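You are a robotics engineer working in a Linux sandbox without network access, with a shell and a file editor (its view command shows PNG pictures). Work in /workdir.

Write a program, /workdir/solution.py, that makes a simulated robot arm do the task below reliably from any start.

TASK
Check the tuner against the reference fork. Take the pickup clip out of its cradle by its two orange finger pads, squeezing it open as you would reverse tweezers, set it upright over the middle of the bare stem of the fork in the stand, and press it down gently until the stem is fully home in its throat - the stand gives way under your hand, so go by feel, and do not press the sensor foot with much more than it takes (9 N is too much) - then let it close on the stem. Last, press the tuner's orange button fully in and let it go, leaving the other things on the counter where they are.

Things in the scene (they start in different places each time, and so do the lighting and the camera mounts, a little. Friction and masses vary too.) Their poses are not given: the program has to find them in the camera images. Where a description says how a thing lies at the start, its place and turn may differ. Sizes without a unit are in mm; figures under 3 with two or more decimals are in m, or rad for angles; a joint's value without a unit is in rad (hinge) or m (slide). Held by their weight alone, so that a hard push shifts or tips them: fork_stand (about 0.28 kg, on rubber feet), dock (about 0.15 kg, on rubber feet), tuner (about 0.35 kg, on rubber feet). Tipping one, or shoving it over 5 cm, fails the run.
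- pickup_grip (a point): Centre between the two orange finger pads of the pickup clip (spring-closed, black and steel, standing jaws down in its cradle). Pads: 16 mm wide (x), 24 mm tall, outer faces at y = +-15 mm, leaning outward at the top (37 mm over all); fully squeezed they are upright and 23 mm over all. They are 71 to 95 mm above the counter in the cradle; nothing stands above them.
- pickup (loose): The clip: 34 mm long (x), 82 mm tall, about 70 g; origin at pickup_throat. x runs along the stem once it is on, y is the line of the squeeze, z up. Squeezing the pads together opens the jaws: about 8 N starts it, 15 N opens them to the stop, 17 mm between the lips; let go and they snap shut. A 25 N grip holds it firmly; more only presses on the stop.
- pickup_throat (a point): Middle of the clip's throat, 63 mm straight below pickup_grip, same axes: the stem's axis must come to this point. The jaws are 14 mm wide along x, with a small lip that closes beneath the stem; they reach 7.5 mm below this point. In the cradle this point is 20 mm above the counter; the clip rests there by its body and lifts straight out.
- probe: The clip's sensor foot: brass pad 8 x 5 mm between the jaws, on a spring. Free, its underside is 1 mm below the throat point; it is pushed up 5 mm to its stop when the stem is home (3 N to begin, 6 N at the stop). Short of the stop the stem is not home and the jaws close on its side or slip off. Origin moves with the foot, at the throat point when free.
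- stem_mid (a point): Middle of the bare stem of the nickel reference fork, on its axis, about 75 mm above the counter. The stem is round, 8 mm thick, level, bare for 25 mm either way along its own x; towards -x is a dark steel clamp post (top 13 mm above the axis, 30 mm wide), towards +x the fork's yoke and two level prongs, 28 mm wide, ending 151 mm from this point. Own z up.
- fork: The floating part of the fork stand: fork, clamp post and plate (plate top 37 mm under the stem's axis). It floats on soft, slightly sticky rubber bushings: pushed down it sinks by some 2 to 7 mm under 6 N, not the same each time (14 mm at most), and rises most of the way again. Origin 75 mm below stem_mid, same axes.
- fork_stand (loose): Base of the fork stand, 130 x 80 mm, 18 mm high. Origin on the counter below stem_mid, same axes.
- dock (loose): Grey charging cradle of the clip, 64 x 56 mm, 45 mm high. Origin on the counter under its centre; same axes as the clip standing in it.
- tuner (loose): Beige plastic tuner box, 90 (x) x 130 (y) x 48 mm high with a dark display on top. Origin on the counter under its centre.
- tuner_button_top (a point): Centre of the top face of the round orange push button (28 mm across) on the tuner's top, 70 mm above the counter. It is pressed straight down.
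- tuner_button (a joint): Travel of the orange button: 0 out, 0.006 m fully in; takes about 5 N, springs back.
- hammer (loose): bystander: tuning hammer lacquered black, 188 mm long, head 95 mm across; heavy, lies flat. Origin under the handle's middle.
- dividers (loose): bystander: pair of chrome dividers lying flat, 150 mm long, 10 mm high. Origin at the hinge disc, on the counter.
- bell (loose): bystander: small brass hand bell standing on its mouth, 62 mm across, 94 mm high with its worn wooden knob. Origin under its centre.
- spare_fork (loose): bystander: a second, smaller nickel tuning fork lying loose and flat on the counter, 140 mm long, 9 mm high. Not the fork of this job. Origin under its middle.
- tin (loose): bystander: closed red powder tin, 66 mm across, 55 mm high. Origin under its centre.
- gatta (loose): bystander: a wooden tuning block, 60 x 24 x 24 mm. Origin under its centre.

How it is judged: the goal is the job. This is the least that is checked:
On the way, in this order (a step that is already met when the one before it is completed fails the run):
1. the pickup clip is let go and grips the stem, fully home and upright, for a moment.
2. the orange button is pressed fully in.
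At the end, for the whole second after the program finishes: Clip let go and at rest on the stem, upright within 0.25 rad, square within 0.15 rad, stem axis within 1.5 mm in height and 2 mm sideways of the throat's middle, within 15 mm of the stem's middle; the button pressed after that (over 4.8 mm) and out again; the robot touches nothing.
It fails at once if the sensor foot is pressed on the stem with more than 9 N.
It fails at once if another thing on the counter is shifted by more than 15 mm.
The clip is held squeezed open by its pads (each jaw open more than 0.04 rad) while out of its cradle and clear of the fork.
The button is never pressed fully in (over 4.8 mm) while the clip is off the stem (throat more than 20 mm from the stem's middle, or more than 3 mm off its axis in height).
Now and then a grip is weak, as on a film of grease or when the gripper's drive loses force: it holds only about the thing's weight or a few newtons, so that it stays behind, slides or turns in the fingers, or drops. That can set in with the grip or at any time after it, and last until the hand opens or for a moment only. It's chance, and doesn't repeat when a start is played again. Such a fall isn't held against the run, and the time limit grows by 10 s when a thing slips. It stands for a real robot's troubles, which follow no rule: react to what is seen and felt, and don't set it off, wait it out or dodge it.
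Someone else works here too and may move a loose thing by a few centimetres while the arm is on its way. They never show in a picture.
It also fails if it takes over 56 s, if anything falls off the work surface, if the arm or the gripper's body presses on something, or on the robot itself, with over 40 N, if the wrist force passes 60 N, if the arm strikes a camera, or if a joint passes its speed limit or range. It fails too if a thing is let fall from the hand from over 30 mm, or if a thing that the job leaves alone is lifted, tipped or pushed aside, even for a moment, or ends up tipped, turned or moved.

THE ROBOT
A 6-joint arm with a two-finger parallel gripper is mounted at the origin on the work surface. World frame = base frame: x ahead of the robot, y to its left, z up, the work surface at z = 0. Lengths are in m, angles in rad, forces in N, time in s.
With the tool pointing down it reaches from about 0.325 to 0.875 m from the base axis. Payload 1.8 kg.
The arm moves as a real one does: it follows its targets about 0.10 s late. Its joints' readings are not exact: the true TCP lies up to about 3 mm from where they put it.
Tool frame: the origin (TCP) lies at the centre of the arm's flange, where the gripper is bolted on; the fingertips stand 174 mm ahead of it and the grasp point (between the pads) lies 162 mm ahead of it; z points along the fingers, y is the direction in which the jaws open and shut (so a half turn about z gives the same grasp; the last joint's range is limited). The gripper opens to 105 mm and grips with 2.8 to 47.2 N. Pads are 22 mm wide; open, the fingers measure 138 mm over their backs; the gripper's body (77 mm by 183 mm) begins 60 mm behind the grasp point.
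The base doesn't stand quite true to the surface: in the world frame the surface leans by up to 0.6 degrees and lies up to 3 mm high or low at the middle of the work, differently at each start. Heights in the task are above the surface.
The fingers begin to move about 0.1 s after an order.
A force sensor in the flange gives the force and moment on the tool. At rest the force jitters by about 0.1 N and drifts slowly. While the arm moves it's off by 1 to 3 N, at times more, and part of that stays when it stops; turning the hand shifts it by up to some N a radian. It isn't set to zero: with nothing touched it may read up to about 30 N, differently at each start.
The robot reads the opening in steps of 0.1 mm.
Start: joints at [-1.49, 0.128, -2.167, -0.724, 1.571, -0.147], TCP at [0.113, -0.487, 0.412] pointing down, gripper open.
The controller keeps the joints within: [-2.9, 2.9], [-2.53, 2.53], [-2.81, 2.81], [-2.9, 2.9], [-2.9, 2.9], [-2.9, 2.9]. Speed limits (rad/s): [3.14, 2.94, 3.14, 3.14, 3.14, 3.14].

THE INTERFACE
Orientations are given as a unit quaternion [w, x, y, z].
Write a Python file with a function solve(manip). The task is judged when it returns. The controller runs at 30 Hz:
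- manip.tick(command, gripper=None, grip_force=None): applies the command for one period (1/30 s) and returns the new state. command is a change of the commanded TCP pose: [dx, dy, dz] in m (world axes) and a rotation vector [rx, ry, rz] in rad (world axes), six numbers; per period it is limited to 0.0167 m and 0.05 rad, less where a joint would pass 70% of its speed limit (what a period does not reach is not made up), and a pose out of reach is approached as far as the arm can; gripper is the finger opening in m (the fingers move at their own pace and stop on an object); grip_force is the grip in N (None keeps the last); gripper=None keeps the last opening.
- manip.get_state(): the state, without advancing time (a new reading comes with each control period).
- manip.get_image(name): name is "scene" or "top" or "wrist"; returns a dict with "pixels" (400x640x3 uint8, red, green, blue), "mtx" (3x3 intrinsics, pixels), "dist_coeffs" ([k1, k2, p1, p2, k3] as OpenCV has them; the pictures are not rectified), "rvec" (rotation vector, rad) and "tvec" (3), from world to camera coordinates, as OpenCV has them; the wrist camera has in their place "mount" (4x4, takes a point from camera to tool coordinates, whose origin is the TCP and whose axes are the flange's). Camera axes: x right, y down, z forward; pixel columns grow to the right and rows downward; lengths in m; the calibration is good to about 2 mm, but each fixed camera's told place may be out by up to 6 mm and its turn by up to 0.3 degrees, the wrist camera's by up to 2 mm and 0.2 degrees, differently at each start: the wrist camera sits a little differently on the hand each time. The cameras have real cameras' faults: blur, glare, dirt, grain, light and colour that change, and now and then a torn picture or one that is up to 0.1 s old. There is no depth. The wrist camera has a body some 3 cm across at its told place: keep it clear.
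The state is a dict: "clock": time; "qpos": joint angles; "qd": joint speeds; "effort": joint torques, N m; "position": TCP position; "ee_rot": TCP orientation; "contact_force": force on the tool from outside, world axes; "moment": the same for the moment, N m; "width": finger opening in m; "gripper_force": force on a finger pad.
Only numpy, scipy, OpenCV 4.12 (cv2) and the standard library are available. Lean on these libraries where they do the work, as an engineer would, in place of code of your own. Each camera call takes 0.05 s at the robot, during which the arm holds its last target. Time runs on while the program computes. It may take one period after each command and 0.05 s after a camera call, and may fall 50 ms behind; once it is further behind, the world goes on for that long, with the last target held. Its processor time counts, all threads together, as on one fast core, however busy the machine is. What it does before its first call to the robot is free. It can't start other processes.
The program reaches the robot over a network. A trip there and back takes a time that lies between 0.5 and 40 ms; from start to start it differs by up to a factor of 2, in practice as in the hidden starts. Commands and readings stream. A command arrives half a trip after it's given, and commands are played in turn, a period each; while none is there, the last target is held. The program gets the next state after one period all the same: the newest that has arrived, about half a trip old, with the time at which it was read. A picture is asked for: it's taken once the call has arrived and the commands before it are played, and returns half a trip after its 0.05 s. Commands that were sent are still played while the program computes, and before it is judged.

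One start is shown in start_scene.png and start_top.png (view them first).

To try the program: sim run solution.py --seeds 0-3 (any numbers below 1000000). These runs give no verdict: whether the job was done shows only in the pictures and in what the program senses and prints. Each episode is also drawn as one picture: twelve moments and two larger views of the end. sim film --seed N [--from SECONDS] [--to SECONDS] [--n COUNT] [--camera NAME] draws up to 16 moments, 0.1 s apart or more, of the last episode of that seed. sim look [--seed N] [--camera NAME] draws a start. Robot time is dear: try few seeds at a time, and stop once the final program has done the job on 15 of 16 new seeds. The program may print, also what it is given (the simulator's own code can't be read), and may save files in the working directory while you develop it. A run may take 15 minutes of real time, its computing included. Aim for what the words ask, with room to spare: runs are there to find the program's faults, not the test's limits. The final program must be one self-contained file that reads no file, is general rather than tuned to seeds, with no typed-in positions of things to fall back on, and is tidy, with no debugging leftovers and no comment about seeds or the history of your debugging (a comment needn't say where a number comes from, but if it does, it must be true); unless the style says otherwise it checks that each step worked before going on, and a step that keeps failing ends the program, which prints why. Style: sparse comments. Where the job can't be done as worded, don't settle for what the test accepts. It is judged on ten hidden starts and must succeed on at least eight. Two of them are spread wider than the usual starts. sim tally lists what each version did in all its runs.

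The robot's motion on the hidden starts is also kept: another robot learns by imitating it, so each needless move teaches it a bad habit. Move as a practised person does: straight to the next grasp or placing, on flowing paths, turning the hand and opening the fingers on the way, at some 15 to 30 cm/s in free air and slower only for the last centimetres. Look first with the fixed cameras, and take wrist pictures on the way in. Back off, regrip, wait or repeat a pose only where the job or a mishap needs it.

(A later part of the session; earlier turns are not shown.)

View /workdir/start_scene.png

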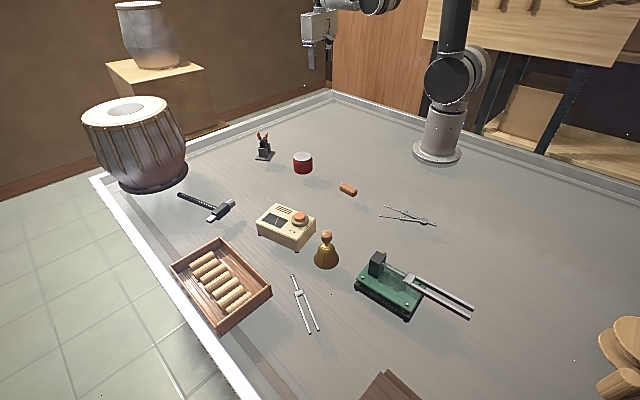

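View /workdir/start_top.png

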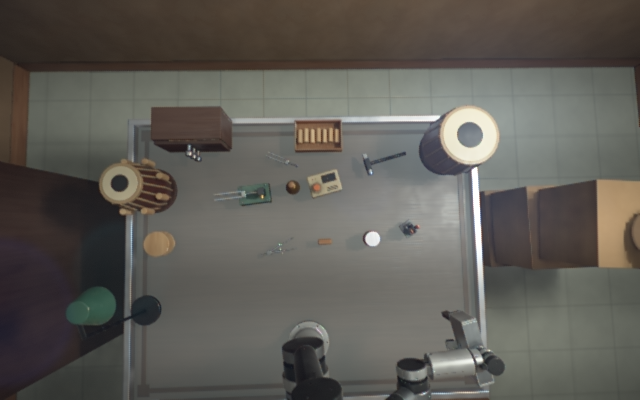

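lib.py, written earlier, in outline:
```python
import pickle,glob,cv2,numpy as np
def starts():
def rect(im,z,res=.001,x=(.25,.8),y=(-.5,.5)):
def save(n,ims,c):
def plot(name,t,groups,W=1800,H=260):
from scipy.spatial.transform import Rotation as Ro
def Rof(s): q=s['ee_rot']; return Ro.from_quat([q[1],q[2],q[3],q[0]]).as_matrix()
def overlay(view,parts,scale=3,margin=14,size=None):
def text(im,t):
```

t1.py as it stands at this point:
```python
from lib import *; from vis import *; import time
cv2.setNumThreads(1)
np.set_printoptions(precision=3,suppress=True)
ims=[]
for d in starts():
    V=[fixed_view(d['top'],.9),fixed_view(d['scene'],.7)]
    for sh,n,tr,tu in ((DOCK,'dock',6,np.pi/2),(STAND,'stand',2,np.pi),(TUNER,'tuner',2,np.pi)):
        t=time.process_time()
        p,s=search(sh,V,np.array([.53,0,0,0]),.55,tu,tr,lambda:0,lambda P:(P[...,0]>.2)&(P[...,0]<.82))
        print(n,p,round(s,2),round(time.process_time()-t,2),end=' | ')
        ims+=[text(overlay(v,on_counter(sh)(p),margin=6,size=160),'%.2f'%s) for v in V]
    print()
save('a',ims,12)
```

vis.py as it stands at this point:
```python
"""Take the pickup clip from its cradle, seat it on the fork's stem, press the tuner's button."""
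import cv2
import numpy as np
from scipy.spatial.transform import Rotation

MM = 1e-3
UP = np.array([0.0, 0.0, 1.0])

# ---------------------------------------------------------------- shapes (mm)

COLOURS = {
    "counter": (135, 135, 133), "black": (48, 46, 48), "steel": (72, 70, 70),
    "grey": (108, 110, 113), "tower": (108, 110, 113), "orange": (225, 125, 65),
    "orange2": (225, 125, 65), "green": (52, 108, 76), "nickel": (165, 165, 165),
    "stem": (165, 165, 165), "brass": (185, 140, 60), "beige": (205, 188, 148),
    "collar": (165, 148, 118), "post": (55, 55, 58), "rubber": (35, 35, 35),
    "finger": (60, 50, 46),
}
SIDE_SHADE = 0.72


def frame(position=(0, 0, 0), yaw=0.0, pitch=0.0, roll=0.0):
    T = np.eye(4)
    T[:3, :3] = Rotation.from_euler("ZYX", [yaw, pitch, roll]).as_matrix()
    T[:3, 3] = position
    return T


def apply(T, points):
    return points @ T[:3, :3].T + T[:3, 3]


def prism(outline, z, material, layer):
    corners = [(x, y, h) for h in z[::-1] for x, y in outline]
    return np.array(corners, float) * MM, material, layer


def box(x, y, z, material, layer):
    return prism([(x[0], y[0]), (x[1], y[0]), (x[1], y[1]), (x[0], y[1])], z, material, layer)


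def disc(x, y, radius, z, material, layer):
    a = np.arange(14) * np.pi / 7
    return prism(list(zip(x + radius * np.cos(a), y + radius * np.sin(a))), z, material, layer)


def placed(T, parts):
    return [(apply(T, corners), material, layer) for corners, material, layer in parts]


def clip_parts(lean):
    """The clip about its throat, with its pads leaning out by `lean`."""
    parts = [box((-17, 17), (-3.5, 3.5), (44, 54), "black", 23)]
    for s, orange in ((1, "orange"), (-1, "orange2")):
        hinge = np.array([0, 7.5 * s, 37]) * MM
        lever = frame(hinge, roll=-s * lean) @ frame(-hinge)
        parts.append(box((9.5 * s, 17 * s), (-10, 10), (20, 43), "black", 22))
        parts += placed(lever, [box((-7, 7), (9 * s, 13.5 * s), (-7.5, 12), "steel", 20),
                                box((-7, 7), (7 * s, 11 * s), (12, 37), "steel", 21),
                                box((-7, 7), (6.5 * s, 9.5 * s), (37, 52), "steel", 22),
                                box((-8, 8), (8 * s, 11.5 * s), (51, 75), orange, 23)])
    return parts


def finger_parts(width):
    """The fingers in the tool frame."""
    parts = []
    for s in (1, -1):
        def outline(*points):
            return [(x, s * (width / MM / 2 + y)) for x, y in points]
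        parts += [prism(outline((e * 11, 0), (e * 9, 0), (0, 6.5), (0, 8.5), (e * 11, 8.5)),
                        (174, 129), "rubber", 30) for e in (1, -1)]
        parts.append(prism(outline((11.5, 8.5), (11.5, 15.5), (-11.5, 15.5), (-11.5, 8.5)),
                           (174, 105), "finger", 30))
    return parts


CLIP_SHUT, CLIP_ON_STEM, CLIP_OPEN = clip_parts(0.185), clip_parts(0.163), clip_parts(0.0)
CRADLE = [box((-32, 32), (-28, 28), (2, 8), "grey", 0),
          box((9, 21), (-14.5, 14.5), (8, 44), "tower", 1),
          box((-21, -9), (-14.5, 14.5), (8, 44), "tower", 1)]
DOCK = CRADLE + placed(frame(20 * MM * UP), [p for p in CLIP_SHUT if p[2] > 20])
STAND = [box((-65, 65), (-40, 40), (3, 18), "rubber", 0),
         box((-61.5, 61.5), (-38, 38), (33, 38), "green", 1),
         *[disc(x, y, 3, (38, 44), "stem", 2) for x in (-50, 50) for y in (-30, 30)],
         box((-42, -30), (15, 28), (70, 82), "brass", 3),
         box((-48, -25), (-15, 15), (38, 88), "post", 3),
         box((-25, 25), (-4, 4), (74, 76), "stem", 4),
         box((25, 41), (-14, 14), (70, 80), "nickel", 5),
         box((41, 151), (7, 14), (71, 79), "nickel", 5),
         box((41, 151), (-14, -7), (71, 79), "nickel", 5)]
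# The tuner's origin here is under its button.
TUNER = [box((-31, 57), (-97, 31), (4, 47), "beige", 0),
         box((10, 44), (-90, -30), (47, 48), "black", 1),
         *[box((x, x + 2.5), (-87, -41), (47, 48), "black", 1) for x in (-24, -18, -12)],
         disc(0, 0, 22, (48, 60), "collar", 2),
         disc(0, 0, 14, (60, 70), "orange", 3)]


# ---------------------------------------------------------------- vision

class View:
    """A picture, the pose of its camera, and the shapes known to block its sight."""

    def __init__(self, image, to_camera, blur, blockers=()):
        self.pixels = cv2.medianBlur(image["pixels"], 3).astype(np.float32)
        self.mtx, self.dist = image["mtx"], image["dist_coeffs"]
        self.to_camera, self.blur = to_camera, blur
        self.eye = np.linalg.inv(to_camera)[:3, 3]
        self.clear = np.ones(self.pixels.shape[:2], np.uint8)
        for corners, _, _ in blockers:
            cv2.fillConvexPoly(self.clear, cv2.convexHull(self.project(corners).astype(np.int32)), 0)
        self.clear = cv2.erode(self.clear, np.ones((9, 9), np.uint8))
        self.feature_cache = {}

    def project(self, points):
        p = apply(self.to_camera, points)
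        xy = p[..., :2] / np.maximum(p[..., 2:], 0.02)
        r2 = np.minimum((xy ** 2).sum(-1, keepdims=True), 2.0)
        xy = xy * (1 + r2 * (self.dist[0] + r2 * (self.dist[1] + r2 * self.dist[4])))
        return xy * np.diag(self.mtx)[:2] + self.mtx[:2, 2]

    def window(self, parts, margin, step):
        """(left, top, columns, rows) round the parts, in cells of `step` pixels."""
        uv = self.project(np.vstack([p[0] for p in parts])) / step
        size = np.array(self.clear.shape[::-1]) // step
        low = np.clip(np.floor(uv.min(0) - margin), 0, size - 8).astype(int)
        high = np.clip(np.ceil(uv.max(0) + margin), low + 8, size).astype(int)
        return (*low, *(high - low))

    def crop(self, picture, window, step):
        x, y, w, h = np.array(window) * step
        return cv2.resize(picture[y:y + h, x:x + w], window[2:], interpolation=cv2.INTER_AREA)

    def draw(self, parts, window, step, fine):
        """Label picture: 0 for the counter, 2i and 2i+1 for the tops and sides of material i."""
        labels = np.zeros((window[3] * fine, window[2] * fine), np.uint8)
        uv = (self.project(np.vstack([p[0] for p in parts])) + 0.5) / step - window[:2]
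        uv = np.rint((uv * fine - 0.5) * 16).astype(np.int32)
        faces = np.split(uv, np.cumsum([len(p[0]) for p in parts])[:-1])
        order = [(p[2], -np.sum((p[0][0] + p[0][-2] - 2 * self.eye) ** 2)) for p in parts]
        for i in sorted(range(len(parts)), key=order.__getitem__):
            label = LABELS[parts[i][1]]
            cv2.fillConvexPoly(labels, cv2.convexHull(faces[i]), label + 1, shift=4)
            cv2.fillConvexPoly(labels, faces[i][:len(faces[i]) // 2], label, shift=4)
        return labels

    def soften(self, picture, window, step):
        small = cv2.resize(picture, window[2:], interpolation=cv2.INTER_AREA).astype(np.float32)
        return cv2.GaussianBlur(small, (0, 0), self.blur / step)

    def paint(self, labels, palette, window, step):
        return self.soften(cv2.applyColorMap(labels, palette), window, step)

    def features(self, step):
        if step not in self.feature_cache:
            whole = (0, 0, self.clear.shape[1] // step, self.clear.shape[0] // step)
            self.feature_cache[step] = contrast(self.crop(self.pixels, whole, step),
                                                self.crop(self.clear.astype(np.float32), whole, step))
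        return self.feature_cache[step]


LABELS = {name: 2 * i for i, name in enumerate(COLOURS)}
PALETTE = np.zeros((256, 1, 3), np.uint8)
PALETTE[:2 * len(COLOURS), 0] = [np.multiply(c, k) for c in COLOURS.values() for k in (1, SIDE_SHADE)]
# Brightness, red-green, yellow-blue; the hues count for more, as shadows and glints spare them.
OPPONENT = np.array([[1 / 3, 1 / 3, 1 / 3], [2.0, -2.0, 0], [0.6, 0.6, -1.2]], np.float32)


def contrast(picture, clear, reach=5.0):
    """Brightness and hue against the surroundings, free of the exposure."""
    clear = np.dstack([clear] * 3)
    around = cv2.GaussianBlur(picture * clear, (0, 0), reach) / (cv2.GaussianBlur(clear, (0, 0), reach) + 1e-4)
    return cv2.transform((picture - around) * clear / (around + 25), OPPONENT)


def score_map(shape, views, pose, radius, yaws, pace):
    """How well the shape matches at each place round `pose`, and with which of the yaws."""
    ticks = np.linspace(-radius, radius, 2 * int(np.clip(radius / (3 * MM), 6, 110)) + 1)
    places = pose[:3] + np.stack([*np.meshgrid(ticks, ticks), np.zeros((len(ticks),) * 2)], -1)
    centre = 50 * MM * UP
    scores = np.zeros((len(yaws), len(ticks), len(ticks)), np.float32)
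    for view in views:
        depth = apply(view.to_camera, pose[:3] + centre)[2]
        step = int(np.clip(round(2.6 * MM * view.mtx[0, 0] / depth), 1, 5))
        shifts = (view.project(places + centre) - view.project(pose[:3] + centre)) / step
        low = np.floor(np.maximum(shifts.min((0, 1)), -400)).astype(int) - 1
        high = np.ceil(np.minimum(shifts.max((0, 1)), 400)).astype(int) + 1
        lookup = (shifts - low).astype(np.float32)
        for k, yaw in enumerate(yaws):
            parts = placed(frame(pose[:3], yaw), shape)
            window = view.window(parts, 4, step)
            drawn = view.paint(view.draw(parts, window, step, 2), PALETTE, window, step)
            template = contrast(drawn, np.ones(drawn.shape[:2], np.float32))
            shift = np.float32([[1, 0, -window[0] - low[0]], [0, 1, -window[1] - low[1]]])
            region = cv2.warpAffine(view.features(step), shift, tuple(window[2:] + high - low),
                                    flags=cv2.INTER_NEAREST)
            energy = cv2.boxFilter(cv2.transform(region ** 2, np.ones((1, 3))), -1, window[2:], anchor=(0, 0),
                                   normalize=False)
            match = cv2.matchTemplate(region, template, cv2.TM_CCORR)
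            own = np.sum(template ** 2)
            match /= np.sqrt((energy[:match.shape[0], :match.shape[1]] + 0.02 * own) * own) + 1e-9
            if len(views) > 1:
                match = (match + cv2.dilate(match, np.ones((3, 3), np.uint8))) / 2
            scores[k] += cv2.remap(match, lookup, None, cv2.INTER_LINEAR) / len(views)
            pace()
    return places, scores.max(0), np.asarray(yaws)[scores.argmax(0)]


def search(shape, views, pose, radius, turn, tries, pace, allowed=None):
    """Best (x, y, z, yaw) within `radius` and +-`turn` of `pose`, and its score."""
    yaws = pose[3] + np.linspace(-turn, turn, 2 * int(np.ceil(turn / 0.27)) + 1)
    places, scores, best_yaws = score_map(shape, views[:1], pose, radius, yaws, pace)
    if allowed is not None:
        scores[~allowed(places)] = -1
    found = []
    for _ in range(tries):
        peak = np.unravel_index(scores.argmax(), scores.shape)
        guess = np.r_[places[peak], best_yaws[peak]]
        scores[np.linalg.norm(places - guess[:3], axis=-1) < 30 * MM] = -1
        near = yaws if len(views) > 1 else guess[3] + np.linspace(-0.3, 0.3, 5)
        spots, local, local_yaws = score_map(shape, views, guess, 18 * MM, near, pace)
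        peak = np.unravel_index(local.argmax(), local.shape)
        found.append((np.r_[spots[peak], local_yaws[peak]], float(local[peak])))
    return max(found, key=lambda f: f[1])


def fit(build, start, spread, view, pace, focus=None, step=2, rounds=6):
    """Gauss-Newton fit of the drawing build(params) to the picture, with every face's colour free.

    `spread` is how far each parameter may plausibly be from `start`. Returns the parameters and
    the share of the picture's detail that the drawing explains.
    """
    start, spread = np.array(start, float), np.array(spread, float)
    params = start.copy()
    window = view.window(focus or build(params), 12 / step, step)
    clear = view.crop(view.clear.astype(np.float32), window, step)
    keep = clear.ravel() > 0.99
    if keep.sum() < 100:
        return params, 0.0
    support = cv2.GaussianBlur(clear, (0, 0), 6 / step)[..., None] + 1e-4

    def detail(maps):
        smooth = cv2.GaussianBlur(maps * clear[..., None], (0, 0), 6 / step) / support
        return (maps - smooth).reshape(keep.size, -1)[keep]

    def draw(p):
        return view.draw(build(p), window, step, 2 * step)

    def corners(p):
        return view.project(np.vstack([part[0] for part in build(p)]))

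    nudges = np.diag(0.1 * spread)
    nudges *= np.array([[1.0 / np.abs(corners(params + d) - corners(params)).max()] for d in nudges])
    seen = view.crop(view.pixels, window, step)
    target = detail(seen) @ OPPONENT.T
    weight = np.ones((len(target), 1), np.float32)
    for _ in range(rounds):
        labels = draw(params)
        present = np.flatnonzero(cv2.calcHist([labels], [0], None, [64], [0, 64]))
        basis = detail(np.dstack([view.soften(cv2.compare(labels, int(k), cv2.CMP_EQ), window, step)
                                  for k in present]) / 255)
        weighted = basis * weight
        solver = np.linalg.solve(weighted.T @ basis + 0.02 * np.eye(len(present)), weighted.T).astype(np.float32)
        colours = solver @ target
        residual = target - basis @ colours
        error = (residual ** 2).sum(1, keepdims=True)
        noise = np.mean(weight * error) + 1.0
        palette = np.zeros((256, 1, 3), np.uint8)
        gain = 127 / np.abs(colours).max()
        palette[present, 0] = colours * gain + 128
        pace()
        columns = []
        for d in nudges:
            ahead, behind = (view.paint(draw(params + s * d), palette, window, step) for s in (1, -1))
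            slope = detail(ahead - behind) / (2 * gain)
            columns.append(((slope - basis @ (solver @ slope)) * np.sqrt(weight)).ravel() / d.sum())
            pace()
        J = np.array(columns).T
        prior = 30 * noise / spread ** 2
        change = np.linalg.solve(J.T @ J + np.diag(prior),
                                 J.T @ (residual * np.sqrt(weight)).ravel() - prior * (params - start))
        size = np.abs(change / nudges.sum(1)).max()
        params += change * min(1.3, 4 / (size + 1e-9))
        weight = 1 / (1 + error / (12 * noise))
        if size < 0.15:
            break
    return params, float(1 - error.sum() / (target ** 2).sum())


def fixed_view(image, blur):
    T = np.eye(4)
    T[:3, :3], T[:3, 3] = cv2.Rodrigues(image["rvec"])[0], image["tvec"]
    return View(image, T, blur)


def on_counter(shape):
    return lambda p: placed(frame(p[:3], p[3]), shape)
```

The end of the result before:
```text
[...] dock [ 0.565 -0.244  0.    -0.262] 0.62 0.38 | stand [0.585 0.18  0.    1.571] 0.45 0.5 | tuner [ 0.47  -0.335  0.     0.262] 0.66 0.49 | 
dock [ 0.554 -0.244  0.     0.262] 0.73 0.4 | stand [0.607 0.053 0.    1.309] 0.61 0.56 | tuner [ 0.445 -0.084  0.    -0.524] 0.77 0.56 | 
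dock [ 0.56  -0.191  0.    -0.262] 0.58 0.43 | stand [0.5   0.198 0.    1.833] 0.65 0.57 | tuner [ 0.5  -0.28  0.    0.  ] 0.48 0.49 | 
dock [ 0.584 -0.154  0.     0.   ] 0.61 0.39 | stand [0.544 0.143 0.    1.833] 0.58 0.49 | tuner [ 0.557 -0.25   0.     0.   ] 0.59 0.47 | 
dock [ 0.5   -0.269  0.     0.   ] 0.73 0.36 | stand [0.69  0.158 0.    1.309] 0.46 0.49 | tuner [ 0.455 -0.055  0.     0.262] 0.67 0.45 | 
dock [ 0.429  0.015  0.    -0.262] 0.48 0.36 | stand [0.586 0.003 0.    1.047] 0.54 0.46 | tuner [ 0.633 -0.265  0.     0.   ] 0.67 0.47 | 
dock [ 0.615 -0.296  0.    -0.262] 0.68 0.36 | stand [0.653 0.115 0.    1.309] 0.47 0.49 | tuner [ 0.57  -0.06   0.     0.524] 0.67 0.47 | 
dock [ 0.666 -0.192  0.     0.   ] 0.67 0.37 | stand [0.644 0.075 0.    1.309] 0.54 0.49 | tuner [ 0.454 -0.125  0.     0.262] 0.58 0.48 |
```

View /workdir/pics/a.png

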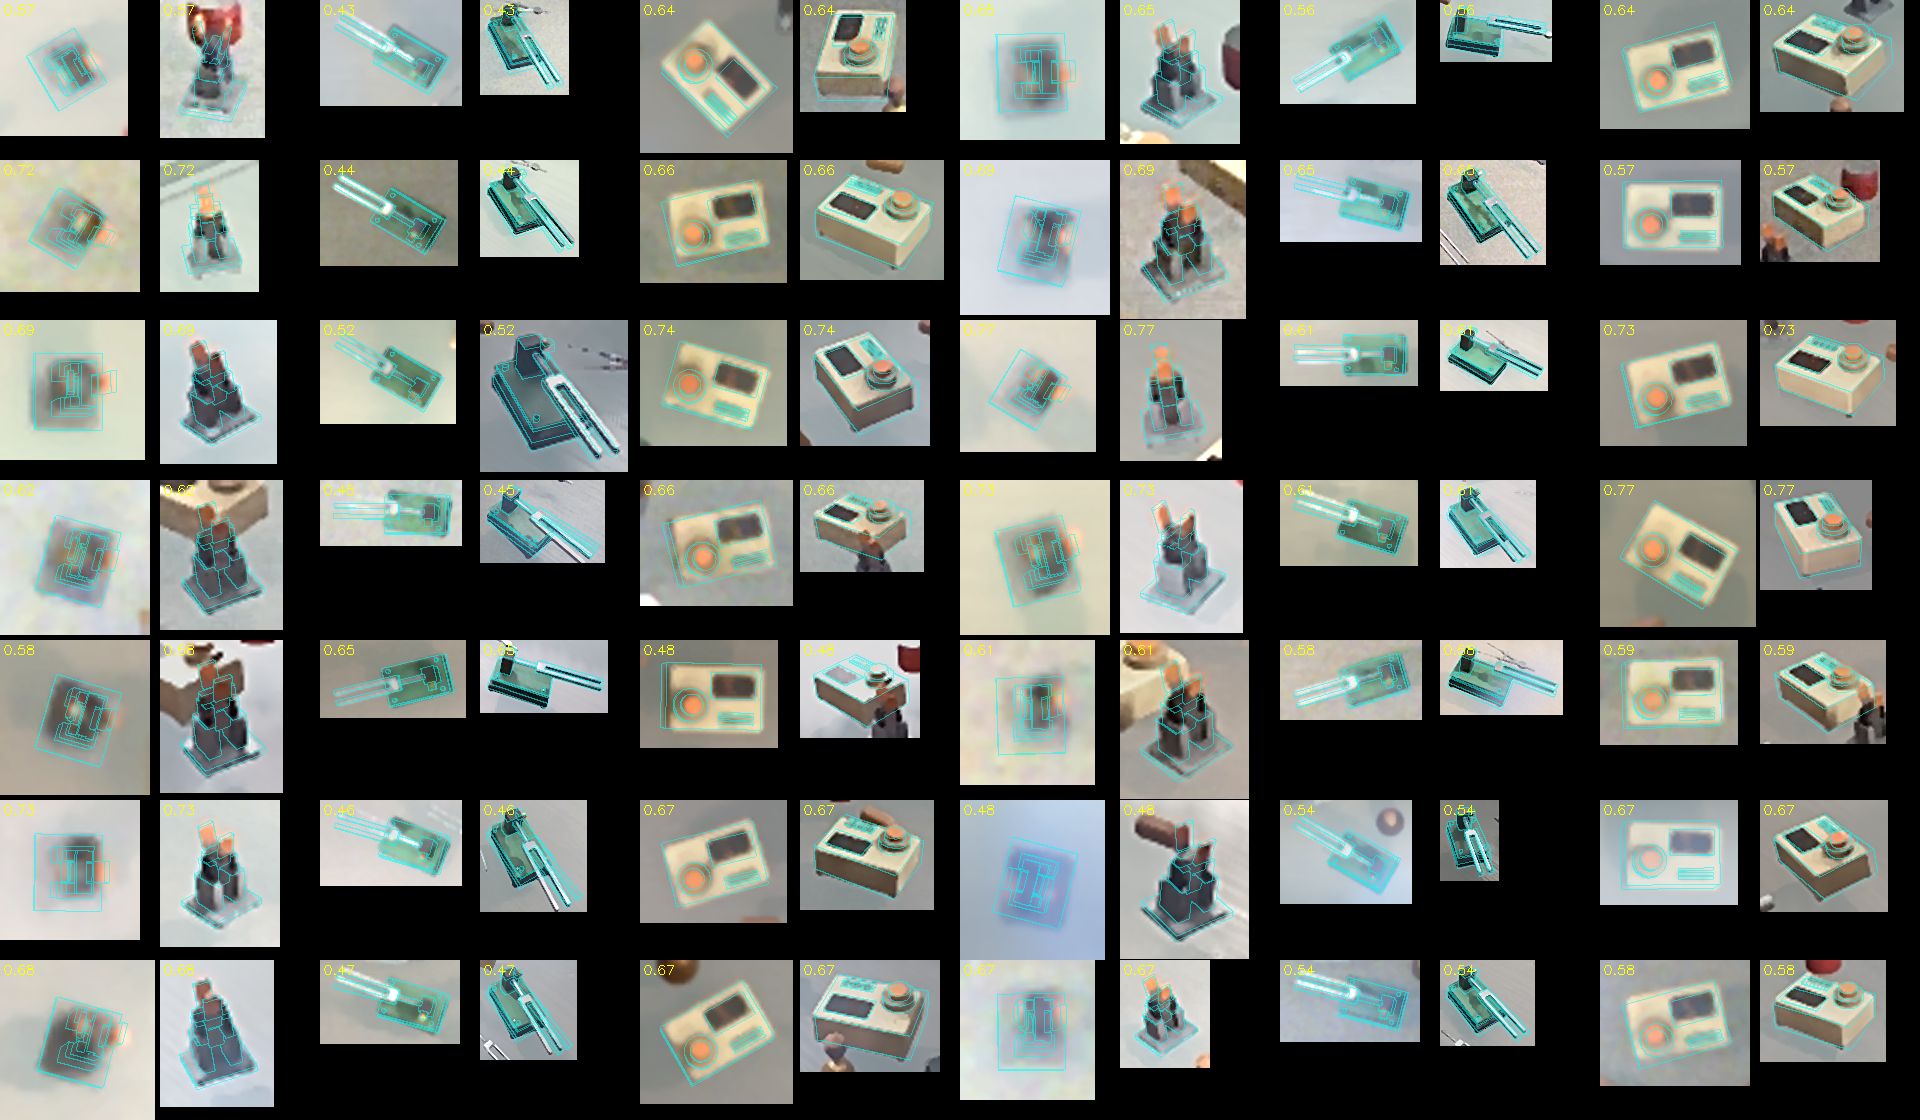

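```bash
cd /workdir; cat > t2.py <<'E'
from lib import *; from vis import *; import time
cv2.setNumThreads(1)
np.set_printoptions(precision=2,suppress=True)
N=lambda:0
def calib(im,w):
    v=View(im,np.linalg.inv(im['mount']),1.8); F=finger_parts(w)
    tips=[box((-11,11),(s*w*500,s*(w*500+14)),(174,150),'rubber',0) for s in(1,-1)]
    t=time.process_time()
    p,q=fit(lambda p:placed(frame(p),F),[0,0,0],[.002,.002,.001],v,N,focus=tips,rounds=8)
    print('fingers',p*1e3,round(q,2),round(time.process_time()-t,3))
    return p,v,placed(frame(p),F)
ims=[]
for d in starts()[::-1]:
    off,v,P=calib(d['wrist'],d['s']['width']); ims.append(overlay(v,P,2,8)[:300,:1000])
save('b',[cv2.resize(i,(900,270)) for i in ims[-6:]],2)
def wv(im,extra=[]):
    T=tool(im['s']); M=frame(-off)@im['mount']
    bl=finger_parts(im['s']['width'])+[box((-38,38),(-91,91),(102,20),'rubber',0)]*0+extra
    v=View(im,np.linalg.inv(T@M),1.8,placed(T,bl)); v.clear[352:]=0; return v,T
ims=[]
log,p=pickle.load(open('d/survey.pkl','rb'));log,p2=pickle.load(open('d/trial.pkl','rb'))
p2=p2[::2]
for im in p+p2[:2]:
    sh,pose={'stand':(STAND,[.55,.15,0,1.2]),'tuner':(TUNER,[.63,-.12,0,-.6])}.get(im['tag'],(DOCK,[.46,-.2,0,.3]))
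    v,T=wv(im); t=time.process_time()
    g,s=search(sh,[v],np.array(pose),.06,.5,2,N); t1=time.process_time()
    f,q=fit(on_counter(sh),g,[.01,.01,.003,.2],v,N,step=2 if sh is DOCK else 3,rounds=8)
    print(im['tag'],g*1e3,round(s,2),f*1e3,round(q,2),round(t1-t,3),round(time.process_time()-t1,3))
    ims.append(overlay(v,on_counter(sh)(f),size=480))
save('a',[ims[i] for i in (0,2,3,4,5,6,17,9,10,11,14,15)],4)
E
OMP_NUM_THREADS=1 python3 t2.py
```

View /workdir/pics/a.png

View /workdir/pics/b.png

```text
fingers [ 0.72  0.96 -2.5 ] 0.37 0.044
fingers [ 1.7  -0.25 -3.17] 0.38 0.042
fingers [-0.4   0.52 -2.26] 0.45 0.043
fingers [-0.07 -1.01 -1.78] 0.4 0.042
fingers [ 0.57  0.75 -2.04] 0.42 0.044
fingers [ 0.53 -0.95 -1.73] 0.4 0.032
fingers [ 0.37 -0.27 -1.77] 0.4 0.022
fingers [ 0.57  0.56 -2.88] 0.44 0.031
fingers [ 0.94  0.03 -2.55] 0.41 0.043
fingers [ 0.93 -0.08 -0.5 ] 0.37 0.043
fingers [ 1.95  0.32 -1.34] 0.38 0.045
fingers [-0.4   0.54 -1.47] 0.52 0.042
fingers [ 0.11 -1.16 -2.09] 0.47 0.043
fingers [-0.16  0.65 -2.53] 0.5 0.042
dock [ 439. -221.    0.  550.] 0.77 [ 438.3  -221.83   -0.81  522.63] 0.73 0.027 0.038
dock [ 442. -221.    0.  400.] 0.77 [ 438.48 -222.82   -3.92  491.68] 0.73 0.023 0.045
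dock [ 439. -221.    0.  550.] 0.75 [ 437.89 -223.09   -5.24  503.87] 0.68 0.024 0.03
dock [ 439. -221.    0.  400.] 0.61 [ 438.46 -220.69    3.01  500.89] 0.45 0.024 0.063
dock [ 439. -221.    0.  400.] 0.68 [ 437.79 -221.54    2.7   482.59] 0.5 0.024 0.027
dock [ 439. -224.    0.  550.] 0.64 [ 439.64 -223.76   -0.22  486.23] 0.42 0.026 0.058
dock [ 418. -254.    0.  800.] 0.36 [ 417.39 -253.46    0.72  816.97] 0.16 0.025 0.049
stand [523. 177.   0. 950.] 0.7 [ 523.55  175.24   -0.65 1011.97] 0.77 0.037 0.055
stand [523. 177.   0. 950.] 0.66 [ 523.37  174.84   -0.55 1013.47] 0.75 0.031 0.08
stand [523. 177.   0. 950.] 0.62 [ 523.54  174.97   -0.09 1011.87] 0.69 0.035 0.095
stand [ 523.  177.    0. 1100.] 0.5 [ 523.6   175.38    2.98 1038.44] 0.44 0.037 0.089
stand [ 520.  174.    0. 1100.] 0.45 [ 523.49  174.97    4.55 1047.63] 0.34 0.037 0.116
stand [ 526.  174.    0. 1050.] 0.72 [ 523.44  173.56   -0.72 1010.84] 0.76 0.035 0.084
tuner [ 657. -135.    0. -850.] 0.54 [ 653.68 -135.39   -5.62 -823.53] 0.45 0.031 0.026
tuner [ 657. -135.    0. -850.] 0.51 [ 653.73 -135.81   -4.28 -829.87] 0.4 0.031 0.071
tuner [ 657. -135.    0. -850.] 0.54 [ 653.37 -135.17   -6.75 -840.35] 0.38 0.029 0.083
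a [ 442. -221.    0.  400.] 0.77 [ 438.86 -222.74   -3.55  488.9 ] 0.68 0.024 0.041
b [ 439. -221.    0.  550.] 0.7 [ 437.81 -223.27   -3.96  502.5 ] 0.6 0.024 0.046
```

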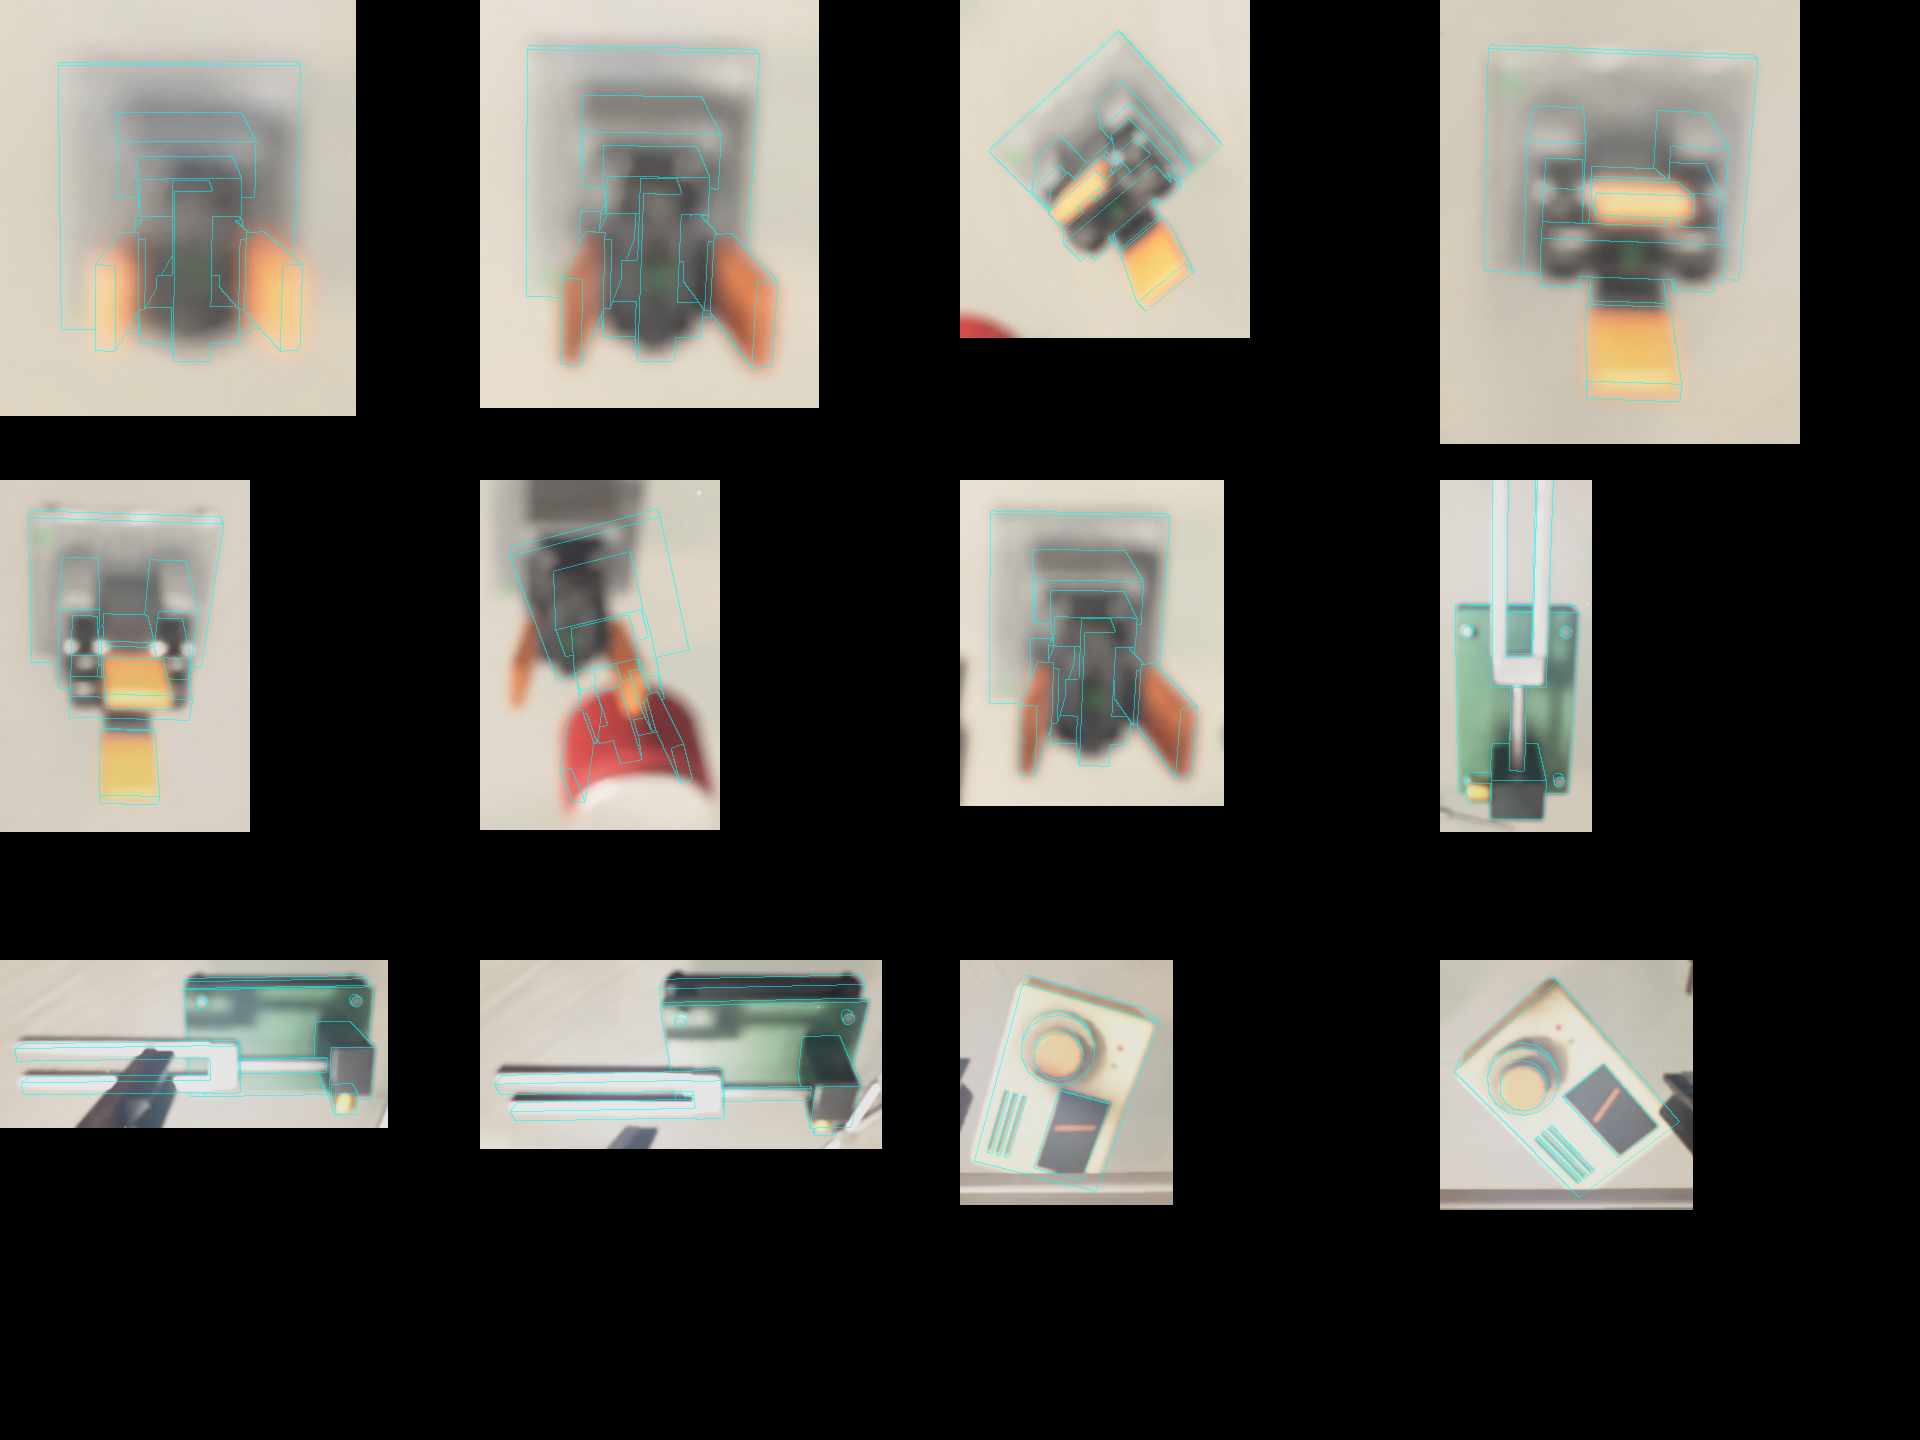

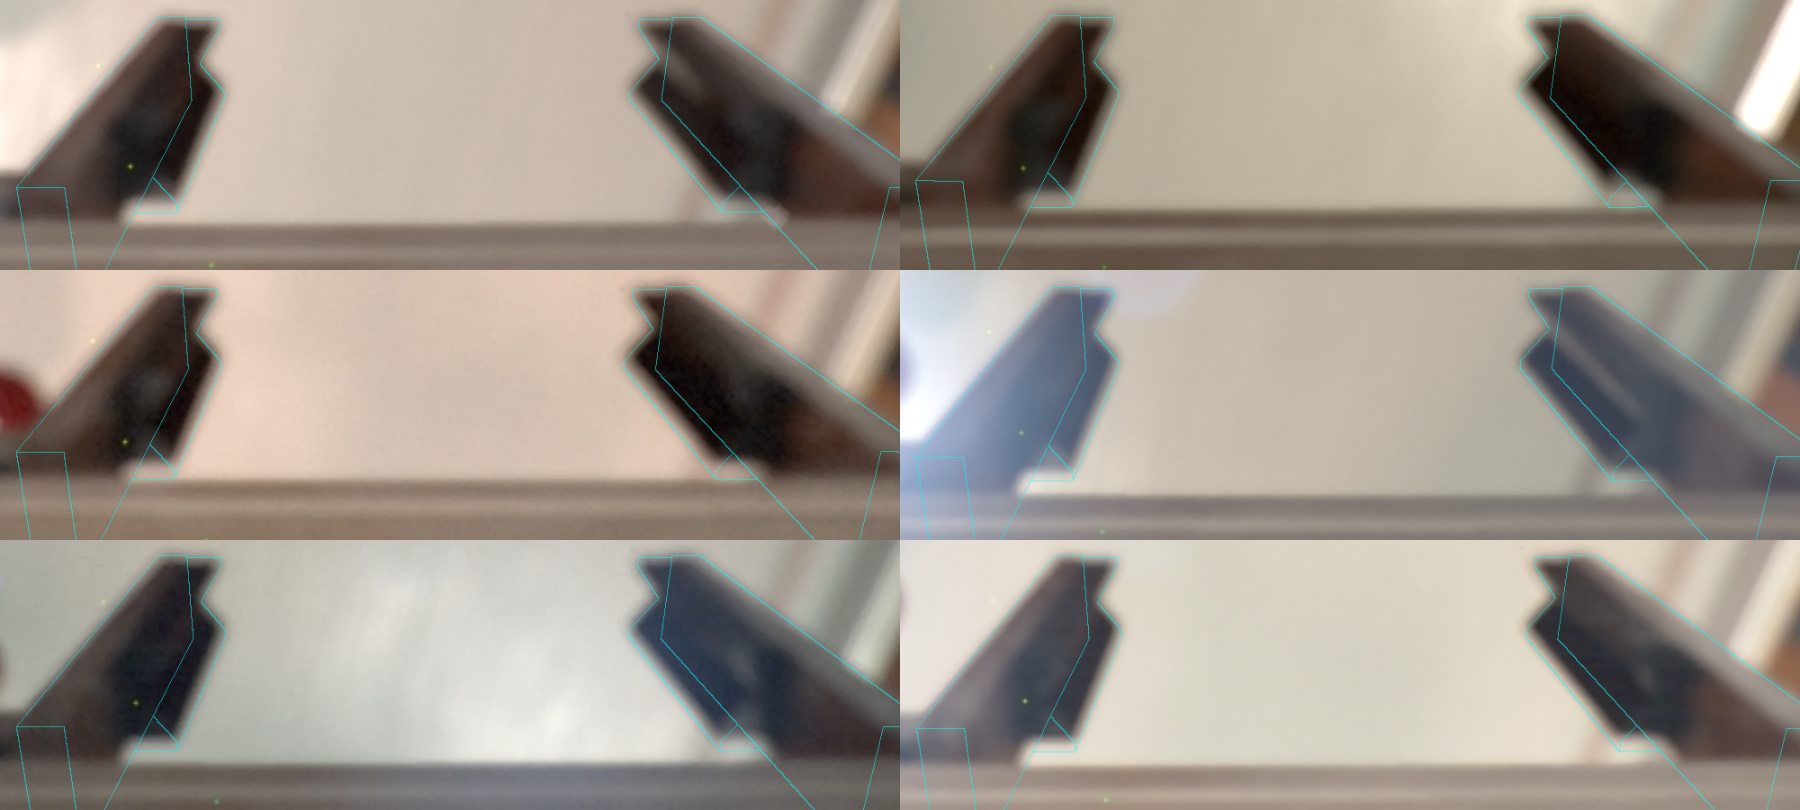

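```bash
cd /workdir; python3 - <<'E'
s=open('vis.py').read()
s=s.replace('''    return cv2.transform((picture - around) * clear / (around + 25), OPPONENT)
''','''    level = cv2.transform(around, np.full((3, 3), 1 / 3, np.float32)) + 25
    local = cv2.transform((picture - around) * clear / level, OPPONENT)
    return local / np.sqrt(1 + cv2.transform(local ** 2, np.full((3, 3), 8, np.float32)))
''')
s=s.replace('''(174, 129), "rubber", 30) for''','''(174, 130), "rubber", layer) for''').replace('''(174, 105), "finger", 30))''','''(174, 105), "finger", layer))''')
s=s.replace('''    for s in (1, -1):
        def outline''','''    for s, layer in ((1, 19), (-1, 30)):
        def outline''')
s=s.replace('''    seen = view.crop(view.pixels, window, step)
    target = detail(seen) @ OPPONENT.T
''','''    seen = view.crop((view.pixels / 255) ** GAMMA, window, step)
    target = detail(seen * (128 / np.median(seen))) @ OPPONENT.T
''').replace("SIDE_SHADE = 0.72\n","SIDE_SHADE = 0.72\nGAMMA = 1.6\n")
open('vis.py','w').write(s)
E
for g in 1.0 1.6 2.2; do sed -i "s/^GAMMA = .*/GAMMA = $g/" vis.py; echo G $g; OMP_NUM_THREADS=1 python3 t2.py | tail -22; done;  OMP_NUM_THREADS=1 python3 t1.py
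```

```text
G 1.0
fingers [ 1.83  0.41 -0.85] 0.37 0.048
fingers [-0.46  0.55 -1.36] 0.51 0.046
fingers [ 0.13 -1.19 -2.08] 0.48 0.047
fingers [-0.29  0.68 -2.41] 0.49 0.049
dock [ 439. -221.    0.  550.] 0.78 [ 438.44 -221.65   -0.16  524.8 ] 0.72 0.026 0.038
dock [ 442. -221.    0.  400.] 0.78 [ 438.35 -222.9    -4.49  488.73] 0.74 0.023 0.046
dock [ 439. -221.    0.  450.] 0.78 [ 438.07 -223.02   -4.88  496.57] 0.68 0.025 0.032
dock [ 439. -221.    0.  450.] 0.69 [ 438.43 -220.93    2.37  499.82] 0.45 0.024 0.064
dock [ 439. -221.    0.  550.] 0.71 [ 437.9  -221.69    1.95  487.27] 0.51 0.025 0.02
dock [ 439. -224.    0.  400.] 0.62 [ 439.07 -223.04    0.84  483.66] 0.42 0.028 0.056
dock [ 439. -221.    0.  550.] 0.58 [ 438.1  -223.32   -2.01  503.98] 0.48 0.026 0.057
stand [523. 177.   0. 950.] 0.7 [ 523.6   175.34   -0.68 1013.74] 0.77 0.038 0.066
stand [ 523.  174.    0. 1050.] 0.74 [ 523.36  174.76   -0.23 1016.31] 0.75 0.033 0.06
stand [ 526.  177.    0. 1050.] 0.71 [ 523.7   175.15    0.43 1016.02] 0.69 0.038 0.094
stand [ 523.  174.    0. 1100.] 0.52 [ 523.55  175.33    2.71 1038.06] 0.43 0.037 0.103
stand [ 523.  174.    0. 1100.] 0.48 [ 523.99  174.92    4.89 1047.4 ] 0.35 0.038 0.119
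stand [ 526.  174.    0. 1050.] 0.75 [ 523.5   173.66   -0.73 1011.24] 0.76 0.034 0.082
tuner [ 654. -135.    0. -850.] 0.53 [ 653.36 -135.08   -4.97 -824.94] 0.44 0.032 0.033
tuner [ 654. -135.    0. -850.] 0.52 [ 653.75 -135.93   -4.91 -832.35] 0.4 0.031 0.072
tuner [ 657. -135.    0. -850.] 0.54 [ 653.64 -135.32   -6.63 -843.47] 0.37 0.029 0.083
a [ 439. -221.    0.  450.] 0.79 [ 438.54 -222.7    -3.78  496.24] 0.68 0.024 0.018
b [ 439. -221.    0.  450.] 0.74 [ 437.86 -223.25   -4.09  498.13] 0.61 0.023 0.054
G 1.6
fingers [ 2.01  0.47 -0.33] 0.56 0.047
fingers [-0.51  0.58 -1.02] 0.59 0.045
fingers [ 0.1  -1.11 -1.45] 0.6 0.045
fingers [-0.18  0.75 -2.04] 0.58 0.045
dock [ 439. -221.    0.  400.] 0.78 [ 438.61 -221.54    1.12  514.26] 0.75 0.026 0.041
dock [ 442. -221.    0.  400.] 0.77 [ 438.78 -222.53   -2.61  477.7 ] 0.73 0.023 0.03
dock [ 439. -221.    0.  450.] 0.78 [ 438.17 -222.71   -3.46  492.61] 0.67 0.025 0.027
dock [ 439. -221.    0.  450.] 0.69 [ 438.35 -220.75    3.39  494.98] 0.51 0.024 0.067
dock [ 439. -221.    0.  550.] 0.69 [ 437.56 -221.44    4.14  487.58] 0.56 0.024 0.035
dock [ 439. -224.    0.  400.] 0.62 [ 438.83 -222.71    1.48  481.25] 0.46 0.029 0.066
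dock [ 439. -221.    0.  550.] 0.59 [ 438.74 -222.76   -0.33  502.54] 0.52 0.027 0.044
stand [523. 177.   0. 950.] 0.69 [ 523.49  175.3    -0.19 1014.41] 0.79 0.038 0.07
stand [ 523.  174.    0. 1050.] 0.75 [ 523.35  174.88    0.52 1016.47] 0.75 0.033 0.08
stand [ 523.  174.    0. 1050.] 0.7 [ 523.61  175.09    1.41 1016.96] 0.68 0.036 0.07
stand [ 523.  174.    0. 1100.] 0.52 [ 523.87  175.38    3.63 1040.6 ] 0.4 0.036 0.105
stand [ 523.  174.    0. 1100.] 0.48 [ 523.94  174.9     5.35 1046.52] 0.34 0.037 0.12
stand [ 526.  174.    0. 1050.] 0.74 [ 523.52  173.88   -0.06 1011.24] 0.76 0.035 0.085
tuner [ 654. -135.    0. -850.] 0.53 [ 653.38 -135.21   -4.85 -825.39] 0.44 0.032 0.027
tuner [ 654. -135.    0. -850.] 0.52 [ 653.4  -136.13   -6.02 -830.12] 0.39 0.032 0.073
tuner [ 657. -135.    0. -850.] 0.53 [ 654.12 -135.25   -5.46 -844.91] 0.39 0.031 0.089
a [ 439. -221.    0.  450.] 0.8 [ 438.81 -222.32   -1.8   487.58] 0.67 0.024 0.02
b [ 439. -221.    0.  450.] 0.73 [ 438.29 -222.64   -1.71  492.93] 0.6 0.024 0.034
G 2.2
fingers [1.83 0.38 0.55] 0.64 0.031
fingers [-0.53  0.54 -0.81] 0.64 0.046
fingers [ 0.12 -0.94 -0.56] 0.65 0.025
fingers [-0.37  0.78 -1.25] 0.65 0.045
dock [ 439. -221.    0.  400.] 0.78 [ 438.76 -221.44    1.8   492.14] 0.77 0.025 0.022
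dock [ 439. -221.    0.  400.] 0.77 [ 438.36 -222.48   -2.5   487.78] 0.71 0.023 0.025
dock [ 439. -221.    0.  450.] 0.78 [ 438.57 -222.25   -1.55  494.23] 0.64 0.025 0.028
dock [ 439. -221.    0.  450.] 0.69 [ 438.31 -220.77    4.1   501.71] 0.58 0.024 0.067
dock [ 439. -224.    0.  550.] 0.7 [ 438.56 -223.06    3.38  497.37] 0.61 0.025 0.054
dock [ 439. -224.    0.  400.] 0.63 [ 438.48 -222.28    2.6   485.6 ] 0.5 0.028 0.058
dock [ 439. -221.    0.  550.] 0.59 [ 439.4  -222.32    0.87  501.57] 0.54 0.027 0.037
stand [523. 177.   0. 950.] 0.7 [ 523.6   175.54    0.57 1013.86] 0.79 0.037 0.052
stand [523. 177.   0. 950.] 0.68 [ 523.54  175.36    1.85 1014.89] 0.74 0.033 0.084
stand [ 523.  174.    0. 1050.] 0.7 [ 523.61  175.19    2.44 1017.01] 0.67 0.037 0.072
stand [ 523.  174.    0. 1100.] 0.51 [ 524.3   175.25    4.83 1042.1 ] 0.38 0.036 0.106
stand [ 523.  174.    0. 1100.] 0.48 [ 524.03  174.66    5.98 1044.05] 0.35 0.038 0.118
stand [ 523.  171.    0. 1050.] 0.73 [ 523.7   174.26    0.58 1011.23] 0.75 0.035 0.086
tuner [ 654. -135.    0. -850.] 0.53 [ 653.29 -134.68   -4.02 -817.62] 0.44 0.032 0.052
tuner [ 654. -135.    0. -850.] 0.53 [ 653.77 -135.51   -3.59 -830.93] 0.39 0.033 0.064
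tuner [ 657. -135.    0. -850.] 0.54 [ 654.39 -134.89   -4.03 -841.45] 0.38 0.029 0.084
a [ 439. -221.    0.  450.] 0.8 [ 439.01 -222.1    -0.66  485.54] 0.64 0.024 0.02
b [ 439. -221.    0.  450.] 0.74 [ 438.7  -222.24    0.04  490.95] 0.58 0.024 0.033
dock [ 0.437 -0.224  0.     0.524] 0.61 0.41 | stand [0.521 0.175 0.    1.047] 0.47 0.51 | tuner [ 0.652 -0.138  0.    -0.785] 0.62 0.5 | 
dock [ 0.456 -0.274  0.     0.   ] 0.66 0.4 | stand [0.504 0.066 0.    2.094] 0.62 0.49 | tuner [ 0.574 -0.168  0.     0.262] 0.6 0.5 | 
dock [ 0.428 -0.425  0.    -0.524] 0.69 0.39 | stand [0.527 0.203 0.    1.047] 0.49 0.48 | tuner [0.52  0.016 0.    0.262] 0.65 0.49 | 
dock [ 0.59  -0.169  0.     0.   ] 0.7 0.4 | stand [0.645 0.137 0.    1.309] 0.69 0.54 | tuner [ 0.428 -0.205  0.     0.   ] 0.58 0.49 | 
dock [ 0.567 -0.337  0.     0.   ] 0.69 0.39 | stand [0.497 0.082 0.    1.047] 0.56 0.46 | tuner [ 0.585 -0.048  0.    -0.262] 0.73 0.48 | 
dock [ 0.525 -0.361  0.    -0.524] 0.73 0.4 | stand [0.482 0.093 0.    1.571] 0.63 0.49 | tuner [ 0.535 -0.152  0.     0.262] 0.71 0.49 | 
dock [ 0.565 -0.244  0.    -0.262] 0.62 0.39 | stand [0.585 0.18  0.    1.309] 0.48 0.5 | tuner [ 0.47  -0.335  0.     0.262] 0.65 0.47 | 
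dock [ 0.554 -0.244  0.     0.262] 0.72 0.39 | stand [0.607 0.053 0.    1.309] 0.63 0.49 | tuner [ 0.445 -0.084  0.    -0.524] 0.74 0.48 | 
dock [ 0.56  -0.191  0.    -0.262] 0.58 0.39 | stand [0.5   0.198 0.    1.833] 0.71 0.5 | tuner [ 0.5   -0.283  0.     0.   ] 0.5 0.49 | 
dock [ 0.584 -0.154  0.     0.   ] 0.6 0.4 | stand [0.541 0.14  0.    1.833] 0.61 0.51 | tuner [ 0.557 -0.25   0.     0.   ] 0.58 0.5 | 
dock [ 0.5   -0.269  0.     0.   ] 0.74 0.4 | stand [0.69  0.158 0.    1.309] 0.48 0.53 | tuner [ 0.455 -0.055  0.     0.262] 0.65 0.49 | 
dock [ 0.429  0.015  0.    -0.262] 0.55 0.39 | stand [0.586 0.003 0.    1.047] 0.56 0.49 | tuner [ 0.633 -0.265  0.     0.   ] 0.67 0.48 | 
dock [ 0.613 -0.298  0.    -0.262] 0.68 0.4 | stand [0.653 0.115 0.    1.309] 0.47 0.56 | tuner [ 0.57  -0.06   0.     0.524] 0.68 0.54 | 
dock [ 0.666 -0.192  0.     0.   ] 0.67 0.45 | stand [0.644 0.075 0.    1.309] 0.57 0.55 | tuner [ 0.454 -0.125  0.     0.262] 0.6 0.53 |
```

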